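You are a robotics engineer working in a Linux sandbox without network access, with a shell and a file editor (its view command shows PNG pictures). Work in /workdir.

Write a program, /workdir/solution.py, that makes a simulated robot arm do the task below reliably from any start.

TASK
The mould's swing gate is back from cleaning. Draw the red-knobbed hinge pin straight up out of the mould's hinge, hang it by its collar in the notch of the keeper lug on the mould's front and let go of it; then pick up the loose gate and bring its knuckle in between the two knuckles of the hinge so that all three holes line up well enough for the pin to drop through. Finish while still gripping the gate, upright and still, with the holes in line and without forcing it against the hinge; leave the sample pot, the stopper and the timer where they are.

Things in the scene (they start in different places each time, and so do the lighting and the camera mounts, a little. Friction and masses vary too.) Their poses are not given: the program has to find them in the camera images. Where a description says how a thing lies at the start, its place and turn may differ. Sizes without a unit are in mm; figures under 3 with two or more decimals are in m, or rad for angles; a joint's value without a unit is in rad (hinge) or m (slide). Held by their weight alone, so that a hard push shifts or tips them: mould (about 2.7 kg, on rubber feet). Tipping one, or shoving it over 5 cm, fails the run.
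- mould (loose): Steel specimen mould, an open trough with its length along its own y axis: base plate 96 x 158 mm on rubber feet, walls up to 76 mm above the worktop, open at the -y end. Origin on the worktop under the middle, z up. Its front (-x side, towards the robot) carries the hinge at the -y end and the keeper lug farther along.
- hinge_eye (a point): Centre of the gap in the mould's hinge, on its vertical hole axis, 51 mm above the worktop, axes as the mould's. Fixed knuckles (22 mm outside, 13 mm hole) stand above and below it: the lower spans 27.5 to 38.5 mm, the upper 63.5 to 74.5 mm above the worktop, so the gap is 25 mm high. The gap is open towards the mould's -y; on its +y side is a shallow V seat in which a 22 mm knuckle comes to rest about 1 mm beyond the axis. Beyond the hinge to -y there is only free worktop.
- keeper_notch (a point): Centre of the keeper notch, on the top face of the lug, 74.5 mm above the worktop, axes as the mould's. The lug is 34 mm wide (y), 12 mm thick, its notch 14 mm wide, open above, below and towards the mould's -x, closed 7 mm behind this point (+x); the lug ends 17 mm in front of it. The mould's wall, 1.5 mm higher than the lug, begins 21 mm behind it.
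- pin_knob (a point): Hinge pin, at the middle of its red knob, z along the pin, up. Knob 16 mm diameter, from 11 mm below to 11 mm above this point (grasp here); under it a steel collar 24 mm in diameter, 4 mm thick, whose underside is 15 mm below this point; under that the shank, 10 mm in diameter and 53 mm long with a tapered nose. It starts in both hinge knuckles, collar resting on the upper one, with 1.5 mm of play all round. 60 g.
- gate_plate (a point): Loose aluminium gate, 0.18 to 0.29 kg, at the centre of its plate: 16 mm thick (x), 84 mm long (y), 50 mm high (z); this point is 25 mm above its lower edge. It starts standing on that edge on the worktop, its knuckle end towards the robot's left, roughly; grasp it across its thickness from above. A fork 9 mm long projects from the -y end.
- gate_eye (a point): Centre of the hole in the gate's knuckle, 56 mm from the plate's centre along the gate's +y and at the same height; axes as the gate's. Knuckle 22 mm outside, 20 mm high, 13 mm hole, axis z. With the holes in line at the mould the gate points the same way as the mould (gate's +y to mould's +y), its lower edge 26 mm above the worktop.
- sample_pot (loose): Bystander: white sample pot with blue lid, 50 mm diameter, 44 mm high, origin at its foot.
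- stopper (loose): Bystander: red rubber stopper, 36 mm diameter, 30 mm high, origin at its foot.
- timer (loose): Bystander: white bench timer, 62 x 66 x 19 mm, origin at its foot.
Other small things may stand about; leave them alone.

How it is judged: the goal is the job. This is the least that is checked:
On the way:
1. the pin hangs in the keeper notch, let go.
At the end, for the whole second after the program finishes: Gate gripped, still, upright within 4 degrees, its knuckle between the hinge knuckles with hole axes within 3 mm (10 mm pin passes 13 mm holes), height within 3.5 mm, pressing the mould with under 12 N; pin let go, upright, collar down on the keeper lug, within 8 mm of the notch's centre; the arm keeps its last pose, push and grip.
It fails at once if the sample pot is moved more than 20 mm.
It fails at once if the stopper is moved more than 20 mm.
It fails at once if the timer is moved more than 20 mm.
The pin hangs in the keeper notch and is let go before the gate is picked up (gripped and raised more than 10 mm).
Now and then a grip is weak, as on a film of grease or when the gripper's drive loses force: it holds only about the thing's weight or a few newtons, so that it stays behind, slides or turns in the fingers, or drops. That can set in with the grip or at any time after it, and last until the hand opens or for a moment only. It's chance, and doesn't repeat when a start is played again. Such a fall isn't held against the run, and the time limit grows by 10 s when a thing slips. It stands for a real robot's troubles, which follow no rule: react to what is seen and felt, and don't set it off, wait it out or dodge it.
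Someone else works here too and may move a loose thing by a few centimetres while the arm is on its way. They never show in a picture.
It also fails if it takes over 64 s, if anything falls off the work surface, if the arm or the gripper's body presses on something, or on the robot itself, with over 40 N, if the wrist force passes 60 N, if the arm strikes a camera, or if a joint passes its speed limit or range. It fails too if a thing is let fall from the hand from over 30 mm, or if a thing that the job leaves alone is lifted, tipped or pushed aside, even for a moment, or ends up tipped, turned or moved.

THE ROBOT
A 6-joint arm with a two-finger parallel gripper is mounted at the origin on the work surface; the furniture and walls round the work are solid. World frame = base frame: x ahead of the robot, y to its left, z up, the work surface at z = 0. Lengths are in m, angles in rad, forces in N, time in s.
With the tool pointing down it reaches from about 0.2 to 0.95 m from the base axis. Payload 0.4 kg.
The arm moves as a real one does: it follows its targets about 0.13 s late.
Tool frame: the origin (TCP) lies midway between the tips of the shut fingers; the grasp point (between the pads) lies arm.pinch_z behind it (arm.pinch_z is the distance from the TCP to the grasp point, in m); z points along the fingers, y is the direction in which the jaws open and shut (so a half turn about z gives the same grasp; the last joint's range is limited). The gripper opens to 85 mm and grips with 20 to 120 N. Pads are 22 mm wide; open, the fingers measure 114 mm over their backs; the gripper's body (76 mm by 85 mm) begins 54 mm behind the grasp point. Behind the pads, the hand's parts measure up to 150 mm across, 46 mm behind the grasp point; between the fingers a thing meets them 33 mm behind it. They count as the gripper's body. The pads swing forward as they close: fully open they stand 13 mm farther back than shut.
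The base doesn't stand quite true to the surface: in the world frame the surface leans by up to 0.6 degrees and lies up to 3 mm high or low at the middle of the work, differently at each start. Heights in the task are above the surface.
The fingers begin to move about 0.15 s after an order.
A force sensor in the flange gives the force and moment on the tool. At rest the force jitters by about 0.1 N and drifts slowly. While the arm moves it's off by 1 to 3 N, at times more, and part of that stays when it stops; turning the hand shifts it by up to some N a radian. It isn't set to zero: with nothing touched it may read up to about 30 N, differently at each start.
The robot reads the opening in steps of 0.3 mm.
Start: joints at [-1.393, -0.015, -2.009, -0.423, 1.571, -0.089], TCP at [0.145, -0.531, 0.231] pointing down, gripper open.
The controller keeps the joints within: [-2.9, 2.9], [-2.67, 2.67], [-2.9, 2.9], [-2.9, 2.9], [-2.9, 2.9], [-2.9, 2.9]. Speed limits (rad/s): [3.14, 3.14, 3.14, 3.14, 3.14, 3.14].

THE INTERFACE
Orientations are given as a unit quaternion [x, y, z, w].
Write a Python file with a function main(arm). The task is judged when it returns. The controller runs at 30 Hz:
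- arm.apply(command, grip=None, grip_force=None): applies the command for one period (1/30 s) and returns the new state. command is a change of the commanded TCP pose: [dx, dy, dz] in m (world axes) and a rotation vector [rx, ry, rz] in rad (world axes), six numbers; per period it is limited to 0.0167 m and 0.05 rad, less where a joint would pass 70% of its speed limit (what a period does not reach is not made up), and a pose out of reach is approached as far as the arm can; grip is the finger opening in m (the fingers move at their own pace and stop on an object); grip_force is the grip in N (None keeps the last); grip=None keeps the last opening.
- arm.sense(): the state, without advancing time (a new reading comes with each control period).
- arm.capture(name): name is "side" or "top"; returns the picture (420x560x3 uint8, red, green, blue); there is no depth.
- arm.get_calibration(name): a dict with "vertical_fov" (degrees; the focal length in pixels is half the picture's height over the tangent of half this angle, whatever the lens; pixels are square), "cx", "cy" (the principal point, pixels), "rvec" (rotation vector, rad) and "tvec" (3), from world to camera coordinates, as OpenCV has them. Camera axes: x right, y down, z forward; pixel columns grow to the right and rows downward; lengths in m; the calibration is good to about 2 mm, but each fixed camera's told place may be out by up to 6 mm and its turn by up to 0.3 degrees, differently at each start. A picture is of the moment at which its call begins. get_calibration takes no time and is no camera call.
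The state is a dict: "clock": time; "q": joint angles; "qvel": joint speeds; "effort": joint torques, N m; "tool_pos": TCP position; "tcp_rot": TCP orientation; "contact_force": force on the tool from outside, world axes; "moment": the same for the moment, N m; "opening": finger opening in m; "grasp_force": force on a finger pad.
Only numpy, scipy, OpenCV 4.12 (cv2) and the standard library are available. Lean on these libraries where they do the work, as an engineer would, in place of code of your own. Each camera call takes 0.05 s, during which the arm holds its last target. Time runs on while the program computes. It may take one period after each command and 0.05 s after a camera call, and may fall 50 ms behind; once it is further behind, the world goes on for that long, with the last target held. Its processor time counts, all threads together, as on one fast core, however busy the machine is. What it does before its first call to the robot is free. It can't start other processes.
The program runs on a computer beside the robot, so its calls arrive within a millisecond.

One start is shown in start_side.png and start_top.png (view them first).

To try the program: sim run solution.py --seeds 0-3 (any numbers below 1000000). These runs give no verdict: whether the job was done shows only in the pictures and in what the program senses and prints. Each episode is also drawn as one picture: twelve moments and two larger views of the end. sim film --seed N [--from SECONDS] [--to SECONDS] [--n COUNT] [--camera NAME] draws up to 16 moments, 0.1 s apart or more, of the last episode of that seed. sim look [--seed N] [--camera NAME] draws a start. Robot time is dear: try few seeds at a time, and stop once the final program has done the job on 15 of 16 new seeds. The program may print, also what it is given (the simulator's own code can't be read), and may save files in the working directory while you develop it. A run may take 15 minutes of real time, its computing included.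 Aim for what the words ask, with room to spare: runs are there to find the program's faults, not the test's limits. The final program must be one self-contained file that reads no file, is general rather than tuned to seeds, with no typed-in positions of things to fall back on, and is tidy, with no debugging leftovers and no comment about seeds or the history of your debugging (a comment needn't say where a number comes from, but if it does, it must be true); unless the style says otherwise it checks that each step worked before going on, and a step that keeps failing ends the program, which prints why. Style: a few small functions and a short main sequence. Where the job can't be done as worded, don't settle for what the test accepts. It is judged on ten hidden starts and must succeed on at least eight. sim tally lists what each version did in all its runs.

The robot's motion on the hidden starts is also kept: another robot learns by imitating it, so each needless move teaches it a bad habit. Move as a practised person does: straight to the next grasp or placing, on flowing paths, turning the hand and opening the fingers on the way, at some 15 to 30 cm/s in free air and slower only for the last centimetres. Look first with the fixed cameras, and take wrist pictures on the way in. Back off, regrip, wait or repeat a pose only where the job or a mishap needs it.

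View /workdir/start_side.png

View /workdir/start_top.png

```bash
cd /workdir; ls -la; sim --help; sim run --help; sim look --help; sim film --help; nproc; python3 -c "import matplotlib, PIL"
```

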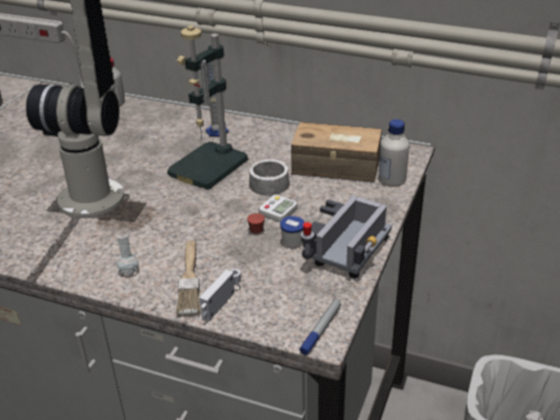

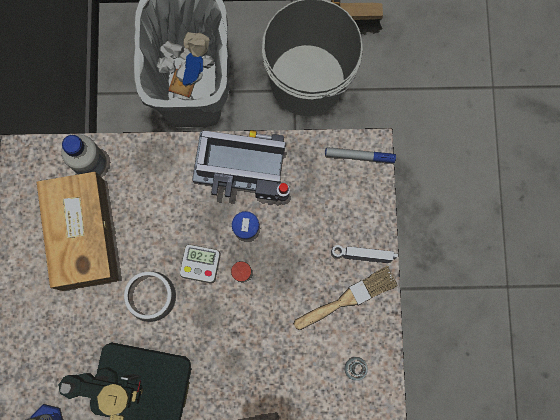

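```text
total 760
drwxr-xr-x  3 agent agent   4096 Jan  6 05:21 .
drwxr-xr-x 23 root  root    4096 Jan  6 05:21 ..
drwxr-xr-x  2 agent agent   4096 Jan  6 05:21 pics
-rw-r--r--  1 agent agent 326609 Jan  1  1970 start_side.png
-rw-r--r--  1 agent agent 435865 Jan  1  1970 start_top.png
usage: sim [-h] {run,look,film,tally} ...

positional arguments:
  {run,look,film,tally}

options:
  -h, --help            show this help message and exit
usage: sim run [-h] [--seeds SEEDS] [--film] program

positional arguments:
  program

options:
  -h, --help     show this help message and exit
  --seeds SEEDS
  --film
usage: sim look [-h] [--seed SEED] [--camera CAMERA]

options:
  -h, --help       show this help message and exit
  --seed SEED
  --camera CAMERA
usage: sim film [-h] [--seed SEED] [--from START] [--to STOP] [--n N]
                [--camera CAMERA]

options:
  -h, --help       show this help message and exit
  --seed SEED
  --from START
  --to STOP
  --n N
  --camera CAMERA
4
Traceback (most recent call last):
  File "<string>", line 1, in <module>
    import matplotlib, PIL
ModuleNotFoundError: No module named 'matplotlib'
```

```bash
cd /workdir; mkdir -p d; cat > probe.py <<'E'
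import numpy as np, cv2, pickle, os, glob
def main(arm):
    s=arm.sense(); print(s, arm.pinch_z, [a for a in dir(arm) if a[0]!='_'])
    n=len(glob.glob('/workdir/d/s*.pkl'))
    D={}
    for c in ('top','side'):
        D[c+'_cal']=arm.get_calibration(c); print(D[c+'_cal'])
        D[c]=[arm.capture(c) for i in range(4)]
    pickle.dump(D,open('/workdir/d/s%d_%d.pkl'%(n,os.getpid()),'wb'))
E
time sim run probe.py --seeds 0-1; ls d pics; sim tally
```

```text
seed 0: ran (1.7 s)
  peaks (forces smoothed over 0.04 s; joint_speed as a share of its limit): {'wrist_N': 0.02, 'joint_speed': 0.0}
  printed:
    {'clock': 0.0, 'q': array([-1.39294697, -0.01505925, -2.01217305, -0.41893683,  1.57181791,
           -0.0892574 ]), 'qvel': array([ 1.89636509e-03, -1.61653025e-03, -3.64698844e-03, -1.39668362e-03,
           -2.81441660e-03,  3.84327910e-06]), 'effort': array([-1.48455977e-02, -1.67360586e+01,  1.36267504e+01, -2.82667921e+00,
           -4.32634032e-03,  3.73375631e-03]), 'tool_pos': array([ 0.14496177, -0.52832025,  0.22872882]), 'tcp_rot': array([ 0.79495935, -0.60665127, -0.0023776 , -0.00286815]), 'contact_force': array([ 2.63930781,  4.31569724, -7.18049968]), 'moment': array([ 0.14631467, -0.02226868,  0.04090333]), 'grasp_force': 0.0, 'opening': 0.085374} 0.0187 ['IKError', 'apply', 'capture', 'get_calibration', 'pinch_z', 'sense']
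    {'vertical_fov': 30.68345585008899, 'cx': 274.41669482652793, 'cy': 209.51573586335672, 'rvec': array([ 2.13250403, -2.12756417,  0.17973882]), 'tvec': array([-0.01163224,  0.49565965,  1.31423419])}
    {'vertical_fov': 32.83488954142759, 'cx': 288.33855533933695, 'cy': 213.87989187728107, 'rvec': array([ 2.14702754,  0.35854407, -0.2122961 ]), 'tvec': array([-0.42677114, -0.02866643,  1.51441059])}
seed 1: ran (1.7 s)
  peaks (forces smoothed over 0.04 s; joint_speed as a share of its limit): {'wrist_N': 0.02, 'joint_speed': 0.0}
  printed:
    {'clock': 0.0, 'q': array([-1.3949067 , -0.01503512, -2.01221035, -0.41896271,  1.5687202 ,
           -0.08918636]), 'qvel': array([-0.00082923,  0.00015974, -0.00387267,  0.00021392,  0.00423614,
            0.00309148]), 'effort': array([ 1.20806006e-01, -1.68245472e+01,  1.36082561e+01, -2.82225736e+00,
            3.35522010e-02,  8.65301918e-03]), 'tool_pos': array([ 0.14327276, -0.5287107 ,  0.22869968]), 'tcp_rot': array([ 0.79434606, -0.6074533 , -0.0034347 , -0.00174078]), 'contact_force': array([ 0.43352416, -4.6540481 , -1.86615243]), 'moment': array([1.14387993e-02, 6.79308761e-05, 1.11097114e-02]), 'grasp_force': 0.0, 'opening': 0.085374} 0.0187 ['IKError', 'apply', 'capture', 'get_calibration', 'pinch_z', 'sense']
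    {'vertical_fov': 30.68345585008899, 'cx': 274.41669482652793, 'cy': 209.51573586335672, 'rvec': array([ 2.13169362, -2.17206261,  0.15643236]), 'tvec': array([-0.01880381,  0.46292666,  1.32237716])}
    {'vertical_fov': 32.83488954142759, 'cx': 288.33855533933695, 'cy': 213.87989187728107, 'rvec': array([ 2.17524234,  0.38857854, -0.22198258]), 'tvec': array([-0.42256308, -0.0627857 ,  1.53419365])}
2 run
d:
s0_875.pkl
s0_876.pkl

pics:
version 1, probe.py: 2 runs, on seeds 0-1; peak wrist force 0 N, highest fall 0 mm, largest shift of a thing to be left alone 0 mm
The program as it stands hasn't run.

real	0m6.579s
user	0m0.026s
sys	0m0.004s
```

```bash
cd /workdir; for s in 2 3 4 5 6 7; do sim look --seed $s; done; ls -la pics; cat > v.py <<'E'
import pickle,glob,cv2,numpy as np
for i,f in enumerate(sorted(glob.glob('d/s*.pkl'))):
    D=pickle.load(open(f,'rb'))
    for c in ('top','side'):
        a=np.array(D[c]).astype(float); print(c,a.std(0).mean())
        R=cv2.Rodrigues(D[c+'_cal']['rvec'])[0]; print(-R.T@D[c+'_cal']['tvec'])
        cv2.imwrite(f'd/{c}{i}.png',cv2.resize(a.mean(0)[...,::-1],None,fx=3,fy=3,interpolation=cv2.INTER_CUBIC))
E
python3 v.py
```

```text
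picture: /workdir/pics/look_1.png
picture: /workdir/pics/look_2.png
picture: /workdir/pics/look_3.png
picture: /workdir/pics/look_4.png
picture: /workdir/pics/look_5.png
picture: /workdir/pics/look_6.png
total 1900
drwxr-xr-x 2 agent agent   4096 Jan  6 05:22 .
drwxr-xr-x 4 agent agent   4096 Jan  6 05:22 ..
-rw-r--r-- 1 agent agent 319614 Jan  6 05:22 look_1.png
-rw-r--r-- 1 agent agent 318908 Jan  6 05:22 look_2.png
-rw-r--r-- 1 agent agent 316007 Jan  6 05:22 look_3.png
-rw-r--r-- 1 agent agent 330057 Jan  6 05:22 look_4.png
-rw-r--r-- 1 agent agent 314558 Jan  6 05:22 look_5.png
-rw-r--r-- 1 agent agent 327369 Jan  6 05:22 look_6.png
top 1.9261226066991577
[ 0.26365983 -0.01546982  1.37959033]
side 0.7546447668904089
[ 0.83764941 -1.04830572  0.82206653]
top 1.947621032957871
[ 0.27456667 -0.01773002  1.37391223]
side 0.7351595604050533
[ 0.86210727 -1.03825772  0.84560257]
[ WARN:0@0.026] global loadsave.cpp:1063 imwrite_ Unsupported depth image for selected encoder is fallbacked to CV_8U.
```

View /workdir/d/top0.png

View /workdir/d/side0.png

View /workdir/pics/look_1.png

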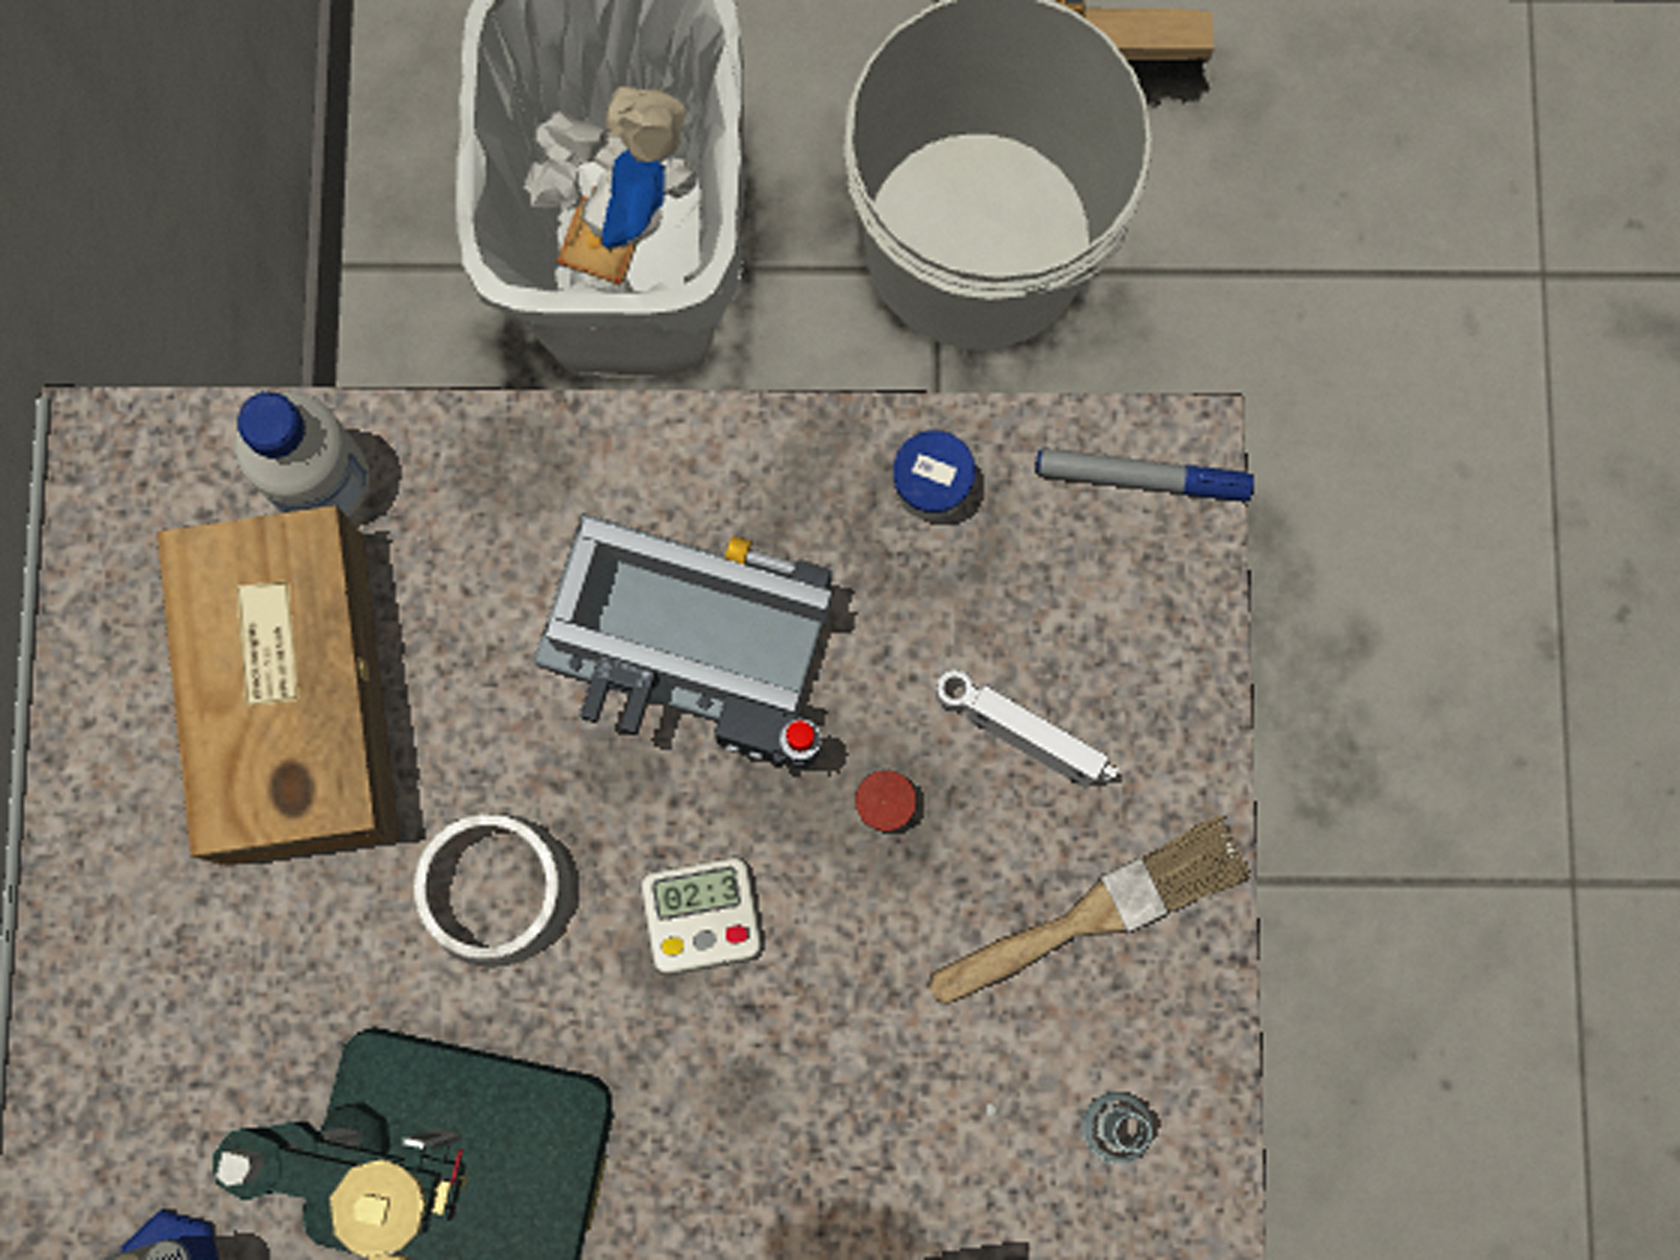

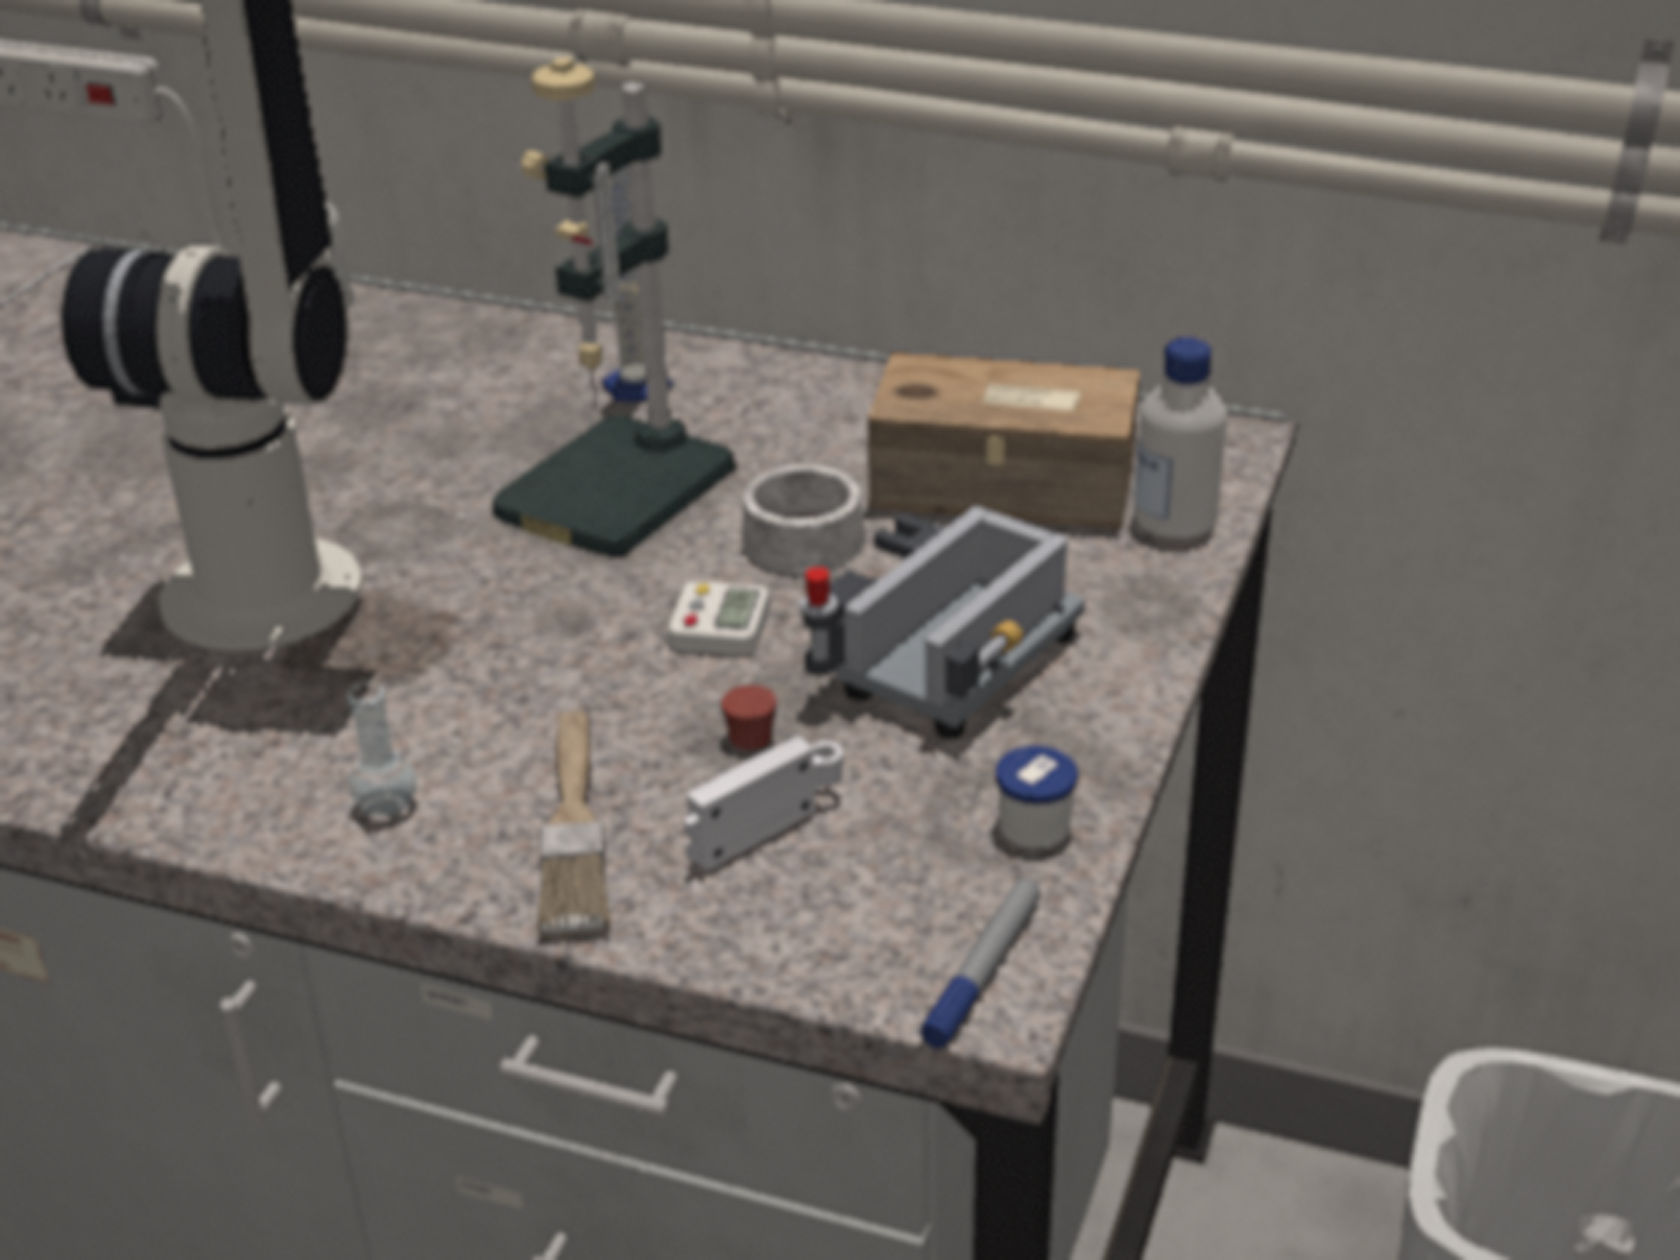

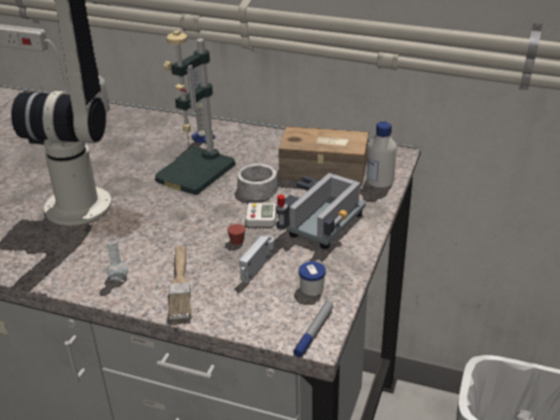

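```bash
cd /workdir; rm pics/*; for s in $(seq 2 13); do f=$(sim look --seed $s --camera top | awk '{print $2}'); cp $f d/look_top_$s.png; done; python3 -c "
import cv2,numpy as np
I=[cv2.resize(cv2.imread(f'd/look_top_{s}.png')[90:370,110:450],None,fx=1.5,fy=1.5) for s in range(2,14)]
cv2.imwrite('d/m.png',np.vstack([np.hstack(I[i:i+4]) for i in (0,4,8)]))"
```

View /workdir/d/m.png

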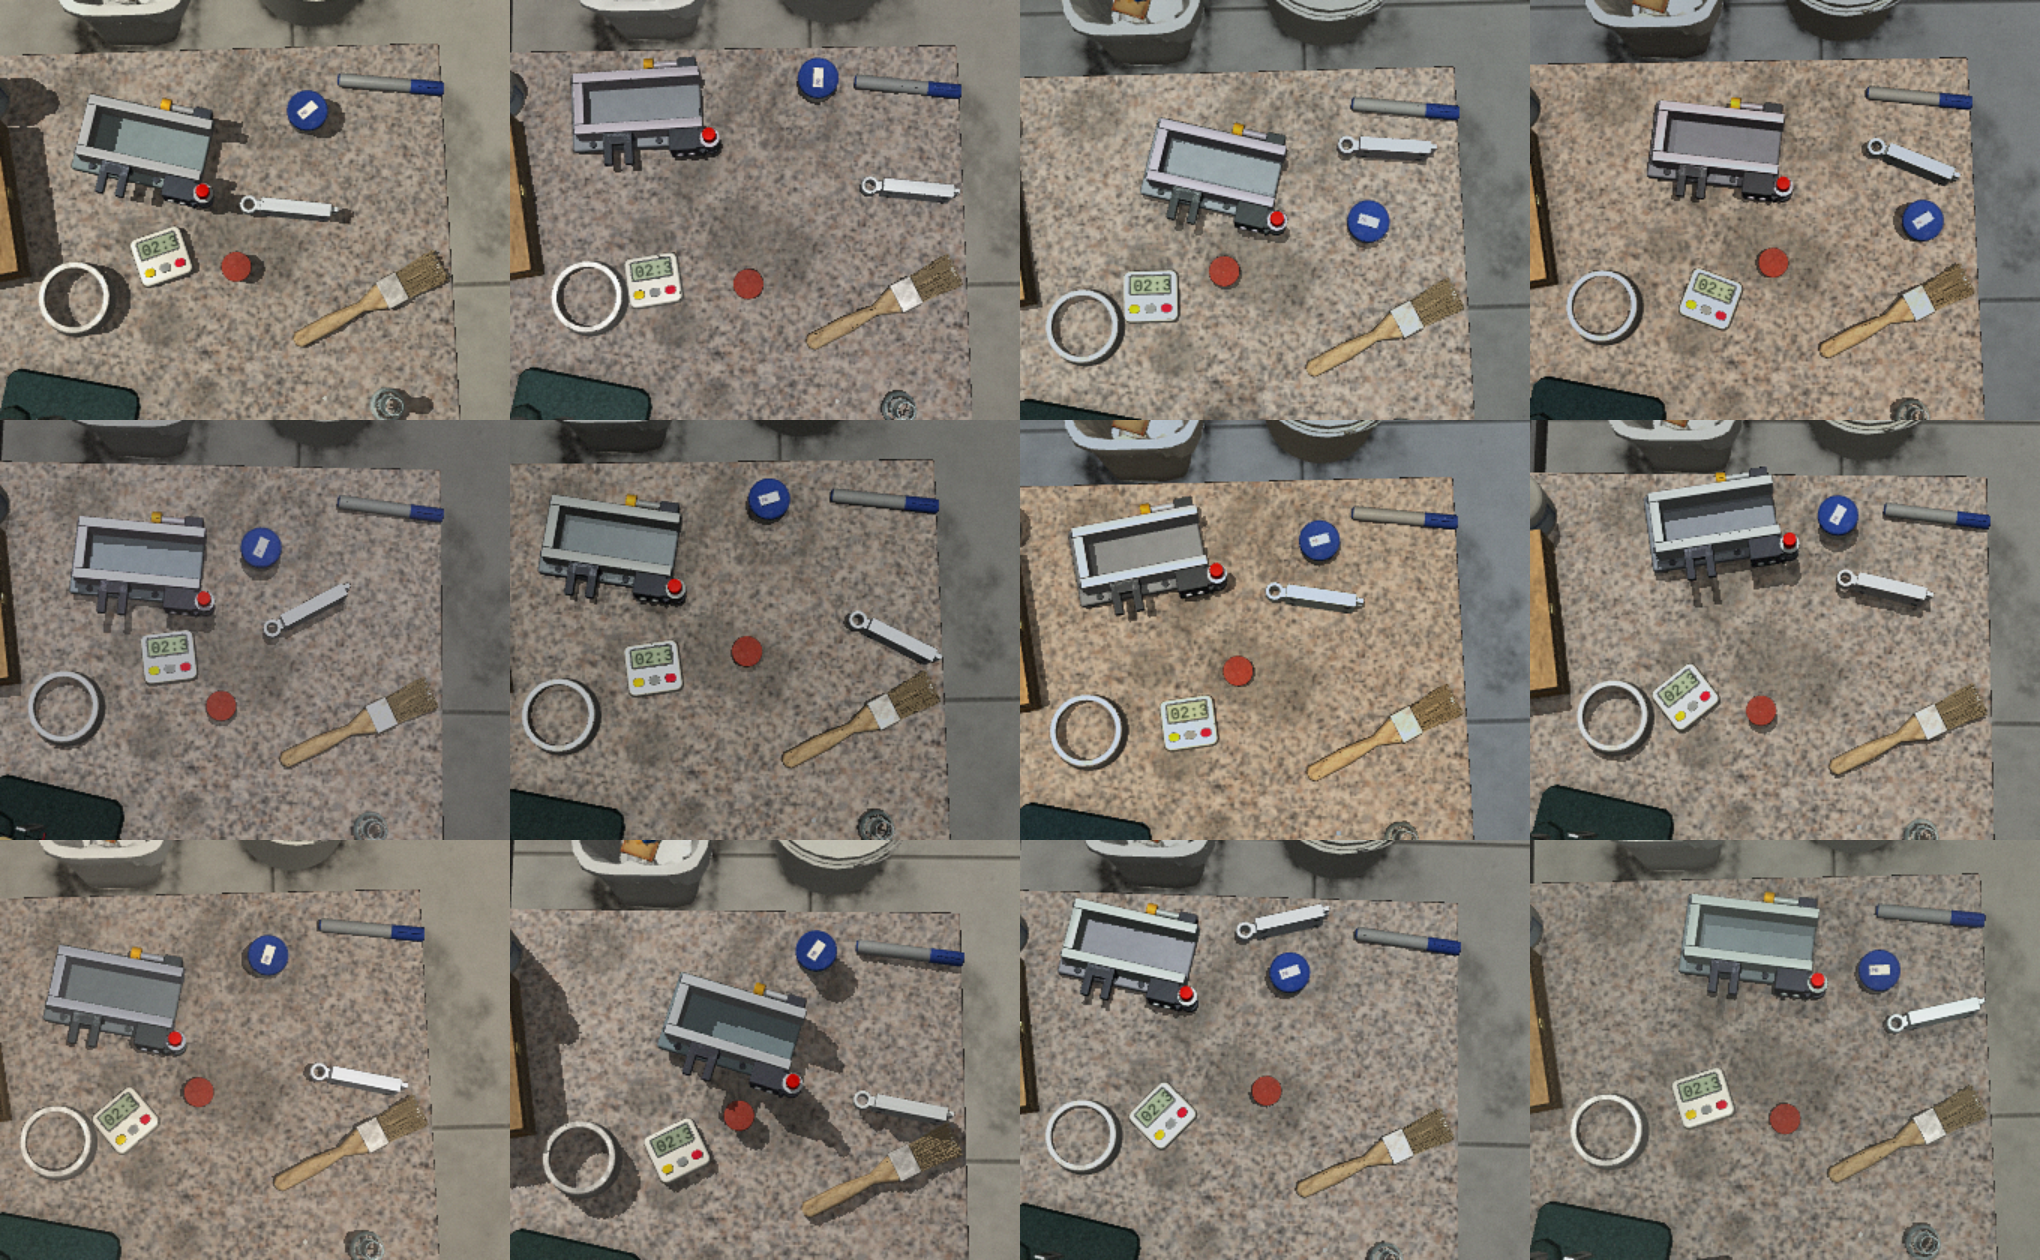

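```bash
cd /workdir; cat > u.py <<'E'
import pickle,glob,cv2,numpy as np
class Cam:
    def __init__(s,c):
        s.f=210/np.tan(np.radians(c['vertical_fov'])/2); s.c=np.array([c['cx'],c['cy']]); s.R=cv2.Rodrigues(np.array(c['rvec']))[0]; s.t=np.array(c['tvec']); s.o=-s.R.T@s.t
    def proj(s,P):
        q=P@s.R.T+s.t; return q[...,:2]/q[...,2:]*s.f+s.c
    def back(s,uv,z):
        d=np.append((np.array(uv)-s.c)/s.f,1)@s.R; return s.o+d*(z-s.o[2])/d[2]
def rect(cam,img,x,y,yaw,z,xr,yr,res):
    X,Y=np.meshgrid(np.arange(xr[1],xr[0],-res),np.arange(yr[1],yr[0],-res),indexing='ij')
    c,s=np.cos(yaw),np.sin(yaw)
    P=np.stack([x+c*X-s*Y,y+s*X+c*Y,z+0*X],-1); uv=cam.proj(P).astype(np.float32)
    return cv2.remap(img,uv[...,0],uv[...,1],cv2.INTER_CUBIC)
E
cat > v.py <<'E'
from u import *
out=[]
for i,f in enumerate(sorted(glob.glob('d/s*.pkl'))):
    D=pickle.load(open(f,'rb')); cam=Cam(D['top_cal']); a=np.array(D['top']).mean(0).astype(np.uint8)
    r=a[...,0].astype(int)-a[...,1:].max(-1)*2.5
    n,l,st,ce=cv2.connectedComponentsWithStats((r>60).astype(np.uint8)); k=1+st[1:,4].argmax(); p=cam.back(ce[k],.098); print(st,p)
    best=None
    for yaw in np.arange(-.5,.5,.002):
        g=rect(cam,a,p[0],p[1],yaw,.076,(0.01,.1),(0.02,.13),.001).mean(-1).mean(1); sc=(np.diff(g)**2).sum()
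        if best is None or sc>best[0]: best=(sc,yaw)
    print(best)
    o=rect(cam,a,p[0],p[1],best[1],.076,(-.04,.12),(-.03,.17),.0002)
    for k in range(0,1000,50):
        o[:8,k]=(0,255,0); o[::10,k]=(0,255,0); cv2.putText(o,str(170-k//5),(k,20),0,.4,(0,255,0))
    for k in range(0,800,50):
        o[k,::10]=(0,255,0); cv2.putText(o,str(120-k//5),(0,k),0,.4,(0,255,0))
    out.append(o)
cv2.imwrite('d/m.png',np.hstack(out)[...,::-1])
E
python3 v.py
```

View /workdir/d/m.png

```text
[[     0      0    560    420 235097]
 [   205     93      1      1      1]
 [   262    240      9     10     68]
 [   242    309      7      5     31]
 [   153    384      1      1      1]
 [   151    391      1      2      2]] [0.42556472 0.00294665 0.098     ]
(np.float64(28369.22746556474), np.float64(-0.2959999999999998))
[[     0      0    560    420 235107]
 [   236    173      9     10     66]
 [   212    243      6      6     26]
 [   142    372      1      1      1]] [0.50944087 0.02975958 0.098     ]
(np.float64(17440.303342516072), np.float64(0.2680000000000007))
```

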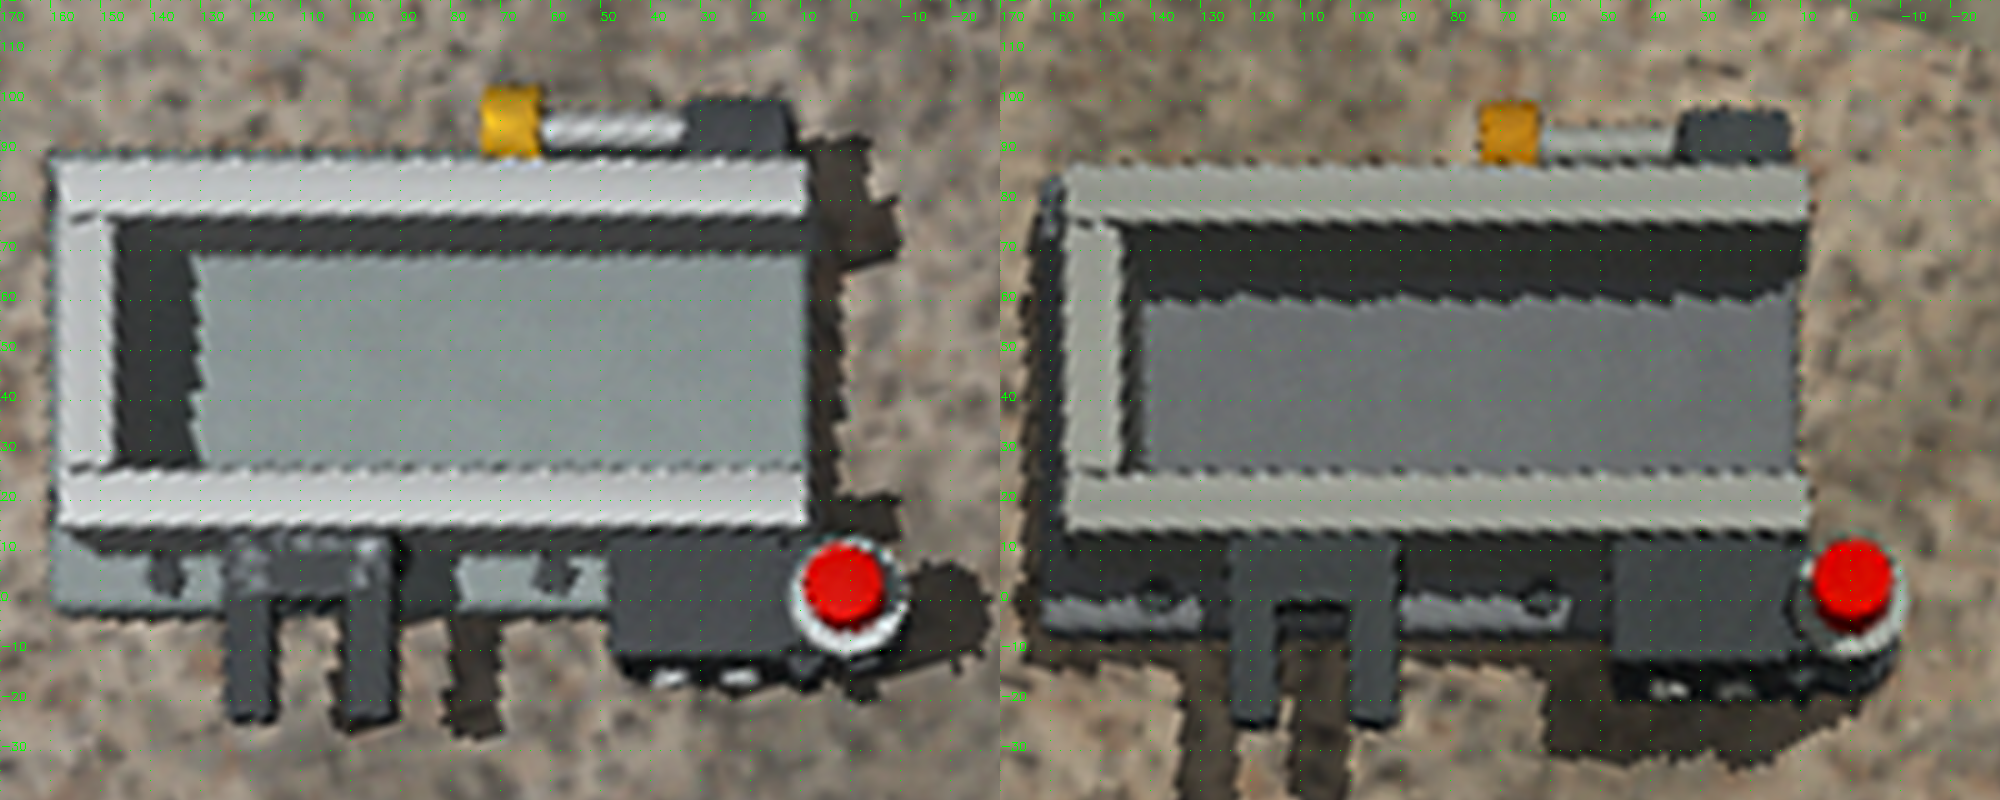

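```bash
cd /workdir; cat > probe2.py <<'E'
import numpy as np, cv2, pickle
from scipy.spatial.transform import Rotation as Rot
exec(open('/workdir/u.py').read())
def main(arm):
    L=[];P=[]
    cal={c:arm.get_calibration(c) for c in('top','side')}
    def snap(): P.append((arm.sense(),arm.capture('side'),arm.capture('top')))
    snap(); s=arm.sense()
    cur=[s['tool_pos'].copy(),Rot.from_quat(s['tcp_rot'])]
    def go(p,yaw,T,g=None,hold=12):
        R=Rot.from_euler('xz',[np.pi,yaw-np.pi/2]); dp=np.array(p)-cur[0]; dr=(R*cur[1].inv()).as_rotvec(); n=int(T*30)
        u=np.linspace(0,1,n+1); u=np.diff(10*u**3-15*u**4+6*u**5); u=np.append(u,np.zeros(hold))
        for w in u:
            s=arm.apply(np.r_[dp*w,dr*w],grip=g); cur[0]=cur[0]+dp*w; L.append((s,cur[0].copy()))
        cur[1]=R; print(np.round((s['tool_pos']-cur[0])*1e3,2),np.round((Rot.from_quat(s['tcp_rot'])*R.inv()).as_rotvec(degrees=True),2),s['contact_force'].round(1),s['opening'],s['q'].round(2)); snap()
    y=-.296; p=np.array([.4245,.003,0])
    go([.33,-.33,.2],0,1.4,.06)
    go([.40,-.15,.18],y,1.2)
    go(p+[0,-.03,.15],y,1)
    go(p+[0,0,.125],y,.7)
    go(p+[0,0,.125],y,.2,.035,20)
    go(p+[.025,.105,.15],y,1,.016)
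    go([.42,-.17,.12],-.5,1.5,.06)
    pickle.dump((cal,L,P),open('/workdir/d/p2.pkl','wb'))
E
sim run probe2.py --seeds 0; python3 -c "
import pickle,cv2,numpy as np
cal,L,P=pickle.load(open('d/p2.pkl','rb'))
for k,n in((1,'a'),(2,'b')):
  I=[p[k] for p in P]
  cv2.imwrite('d/m%s.png'%n,np.vstack([np.hstack(I[i:i+4]) for i in (0,4)])[...,::-1])"
```

View /workdir/d/ma.png

View /workdir/d/mb.png

```text
seed 0: ran (12.17 s)
  peaks (forces smoothed over 0.04 s; joint_speed as a share of its limit): {'wrist_N': 1.41, 'joint_speed': 0.34}
  printed:
    [ 0.23 -2.05  2.95] [-0.43  0.05 -0.02] [ 3.8  4.3 -7.8] 0.059985000000000004 [-0.89 -0.19 -2.24 -0.48  1.57  0.68]
    [ 0.04 -2.31  3.11] [-0.39  0.15 -0.03] [ 3.9  3.1 -7.5] 0.059985000000000004 [-0.47 -0.28 -2.36 -0.51  1.56  1.39]
    [-0.02 -2.1   2.57] [-0.35  0.21 -0.01] [ 4.4  2.9 -7.9] 0.059985000000000004 [-0.18 -0.23 -2.41 -0.6   1.56  1.69]
    [ 0.1  -1.73  2.72] [-0.36  0.19  0.04] [ 4.8  3.2 -7.7] 0.059985000000000004 [-0.11 -0.17 -2.44 -0.69  1.56  1.76]
    [ 0.02 -2.27  2.62] [-0.37  0.21 -0.02] [ 4.3  3.8 -7.8] 0.034875 [-0.11 -0.17 -2.44 -0.69  1.56  1.76]
    [-0.1  -2.27  2.48] [-0.36  0.23 -0.03] [ 4.7  3.1 -7.8] 0.015903 [ 0.13 -0.12 -2.32 -0.62  1.57  1.99]
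    [ 0.47 -1.02  2.57] [-0.18  0.21  0.12] [ 5.   2.8 -6.9] 0.059985000000000004 [-0.49 -0.08 -2.38 -0.72  1.57  1.58]
seed 0 drawn, picture: /workdir/pics/film_3_0.png
1 run
```

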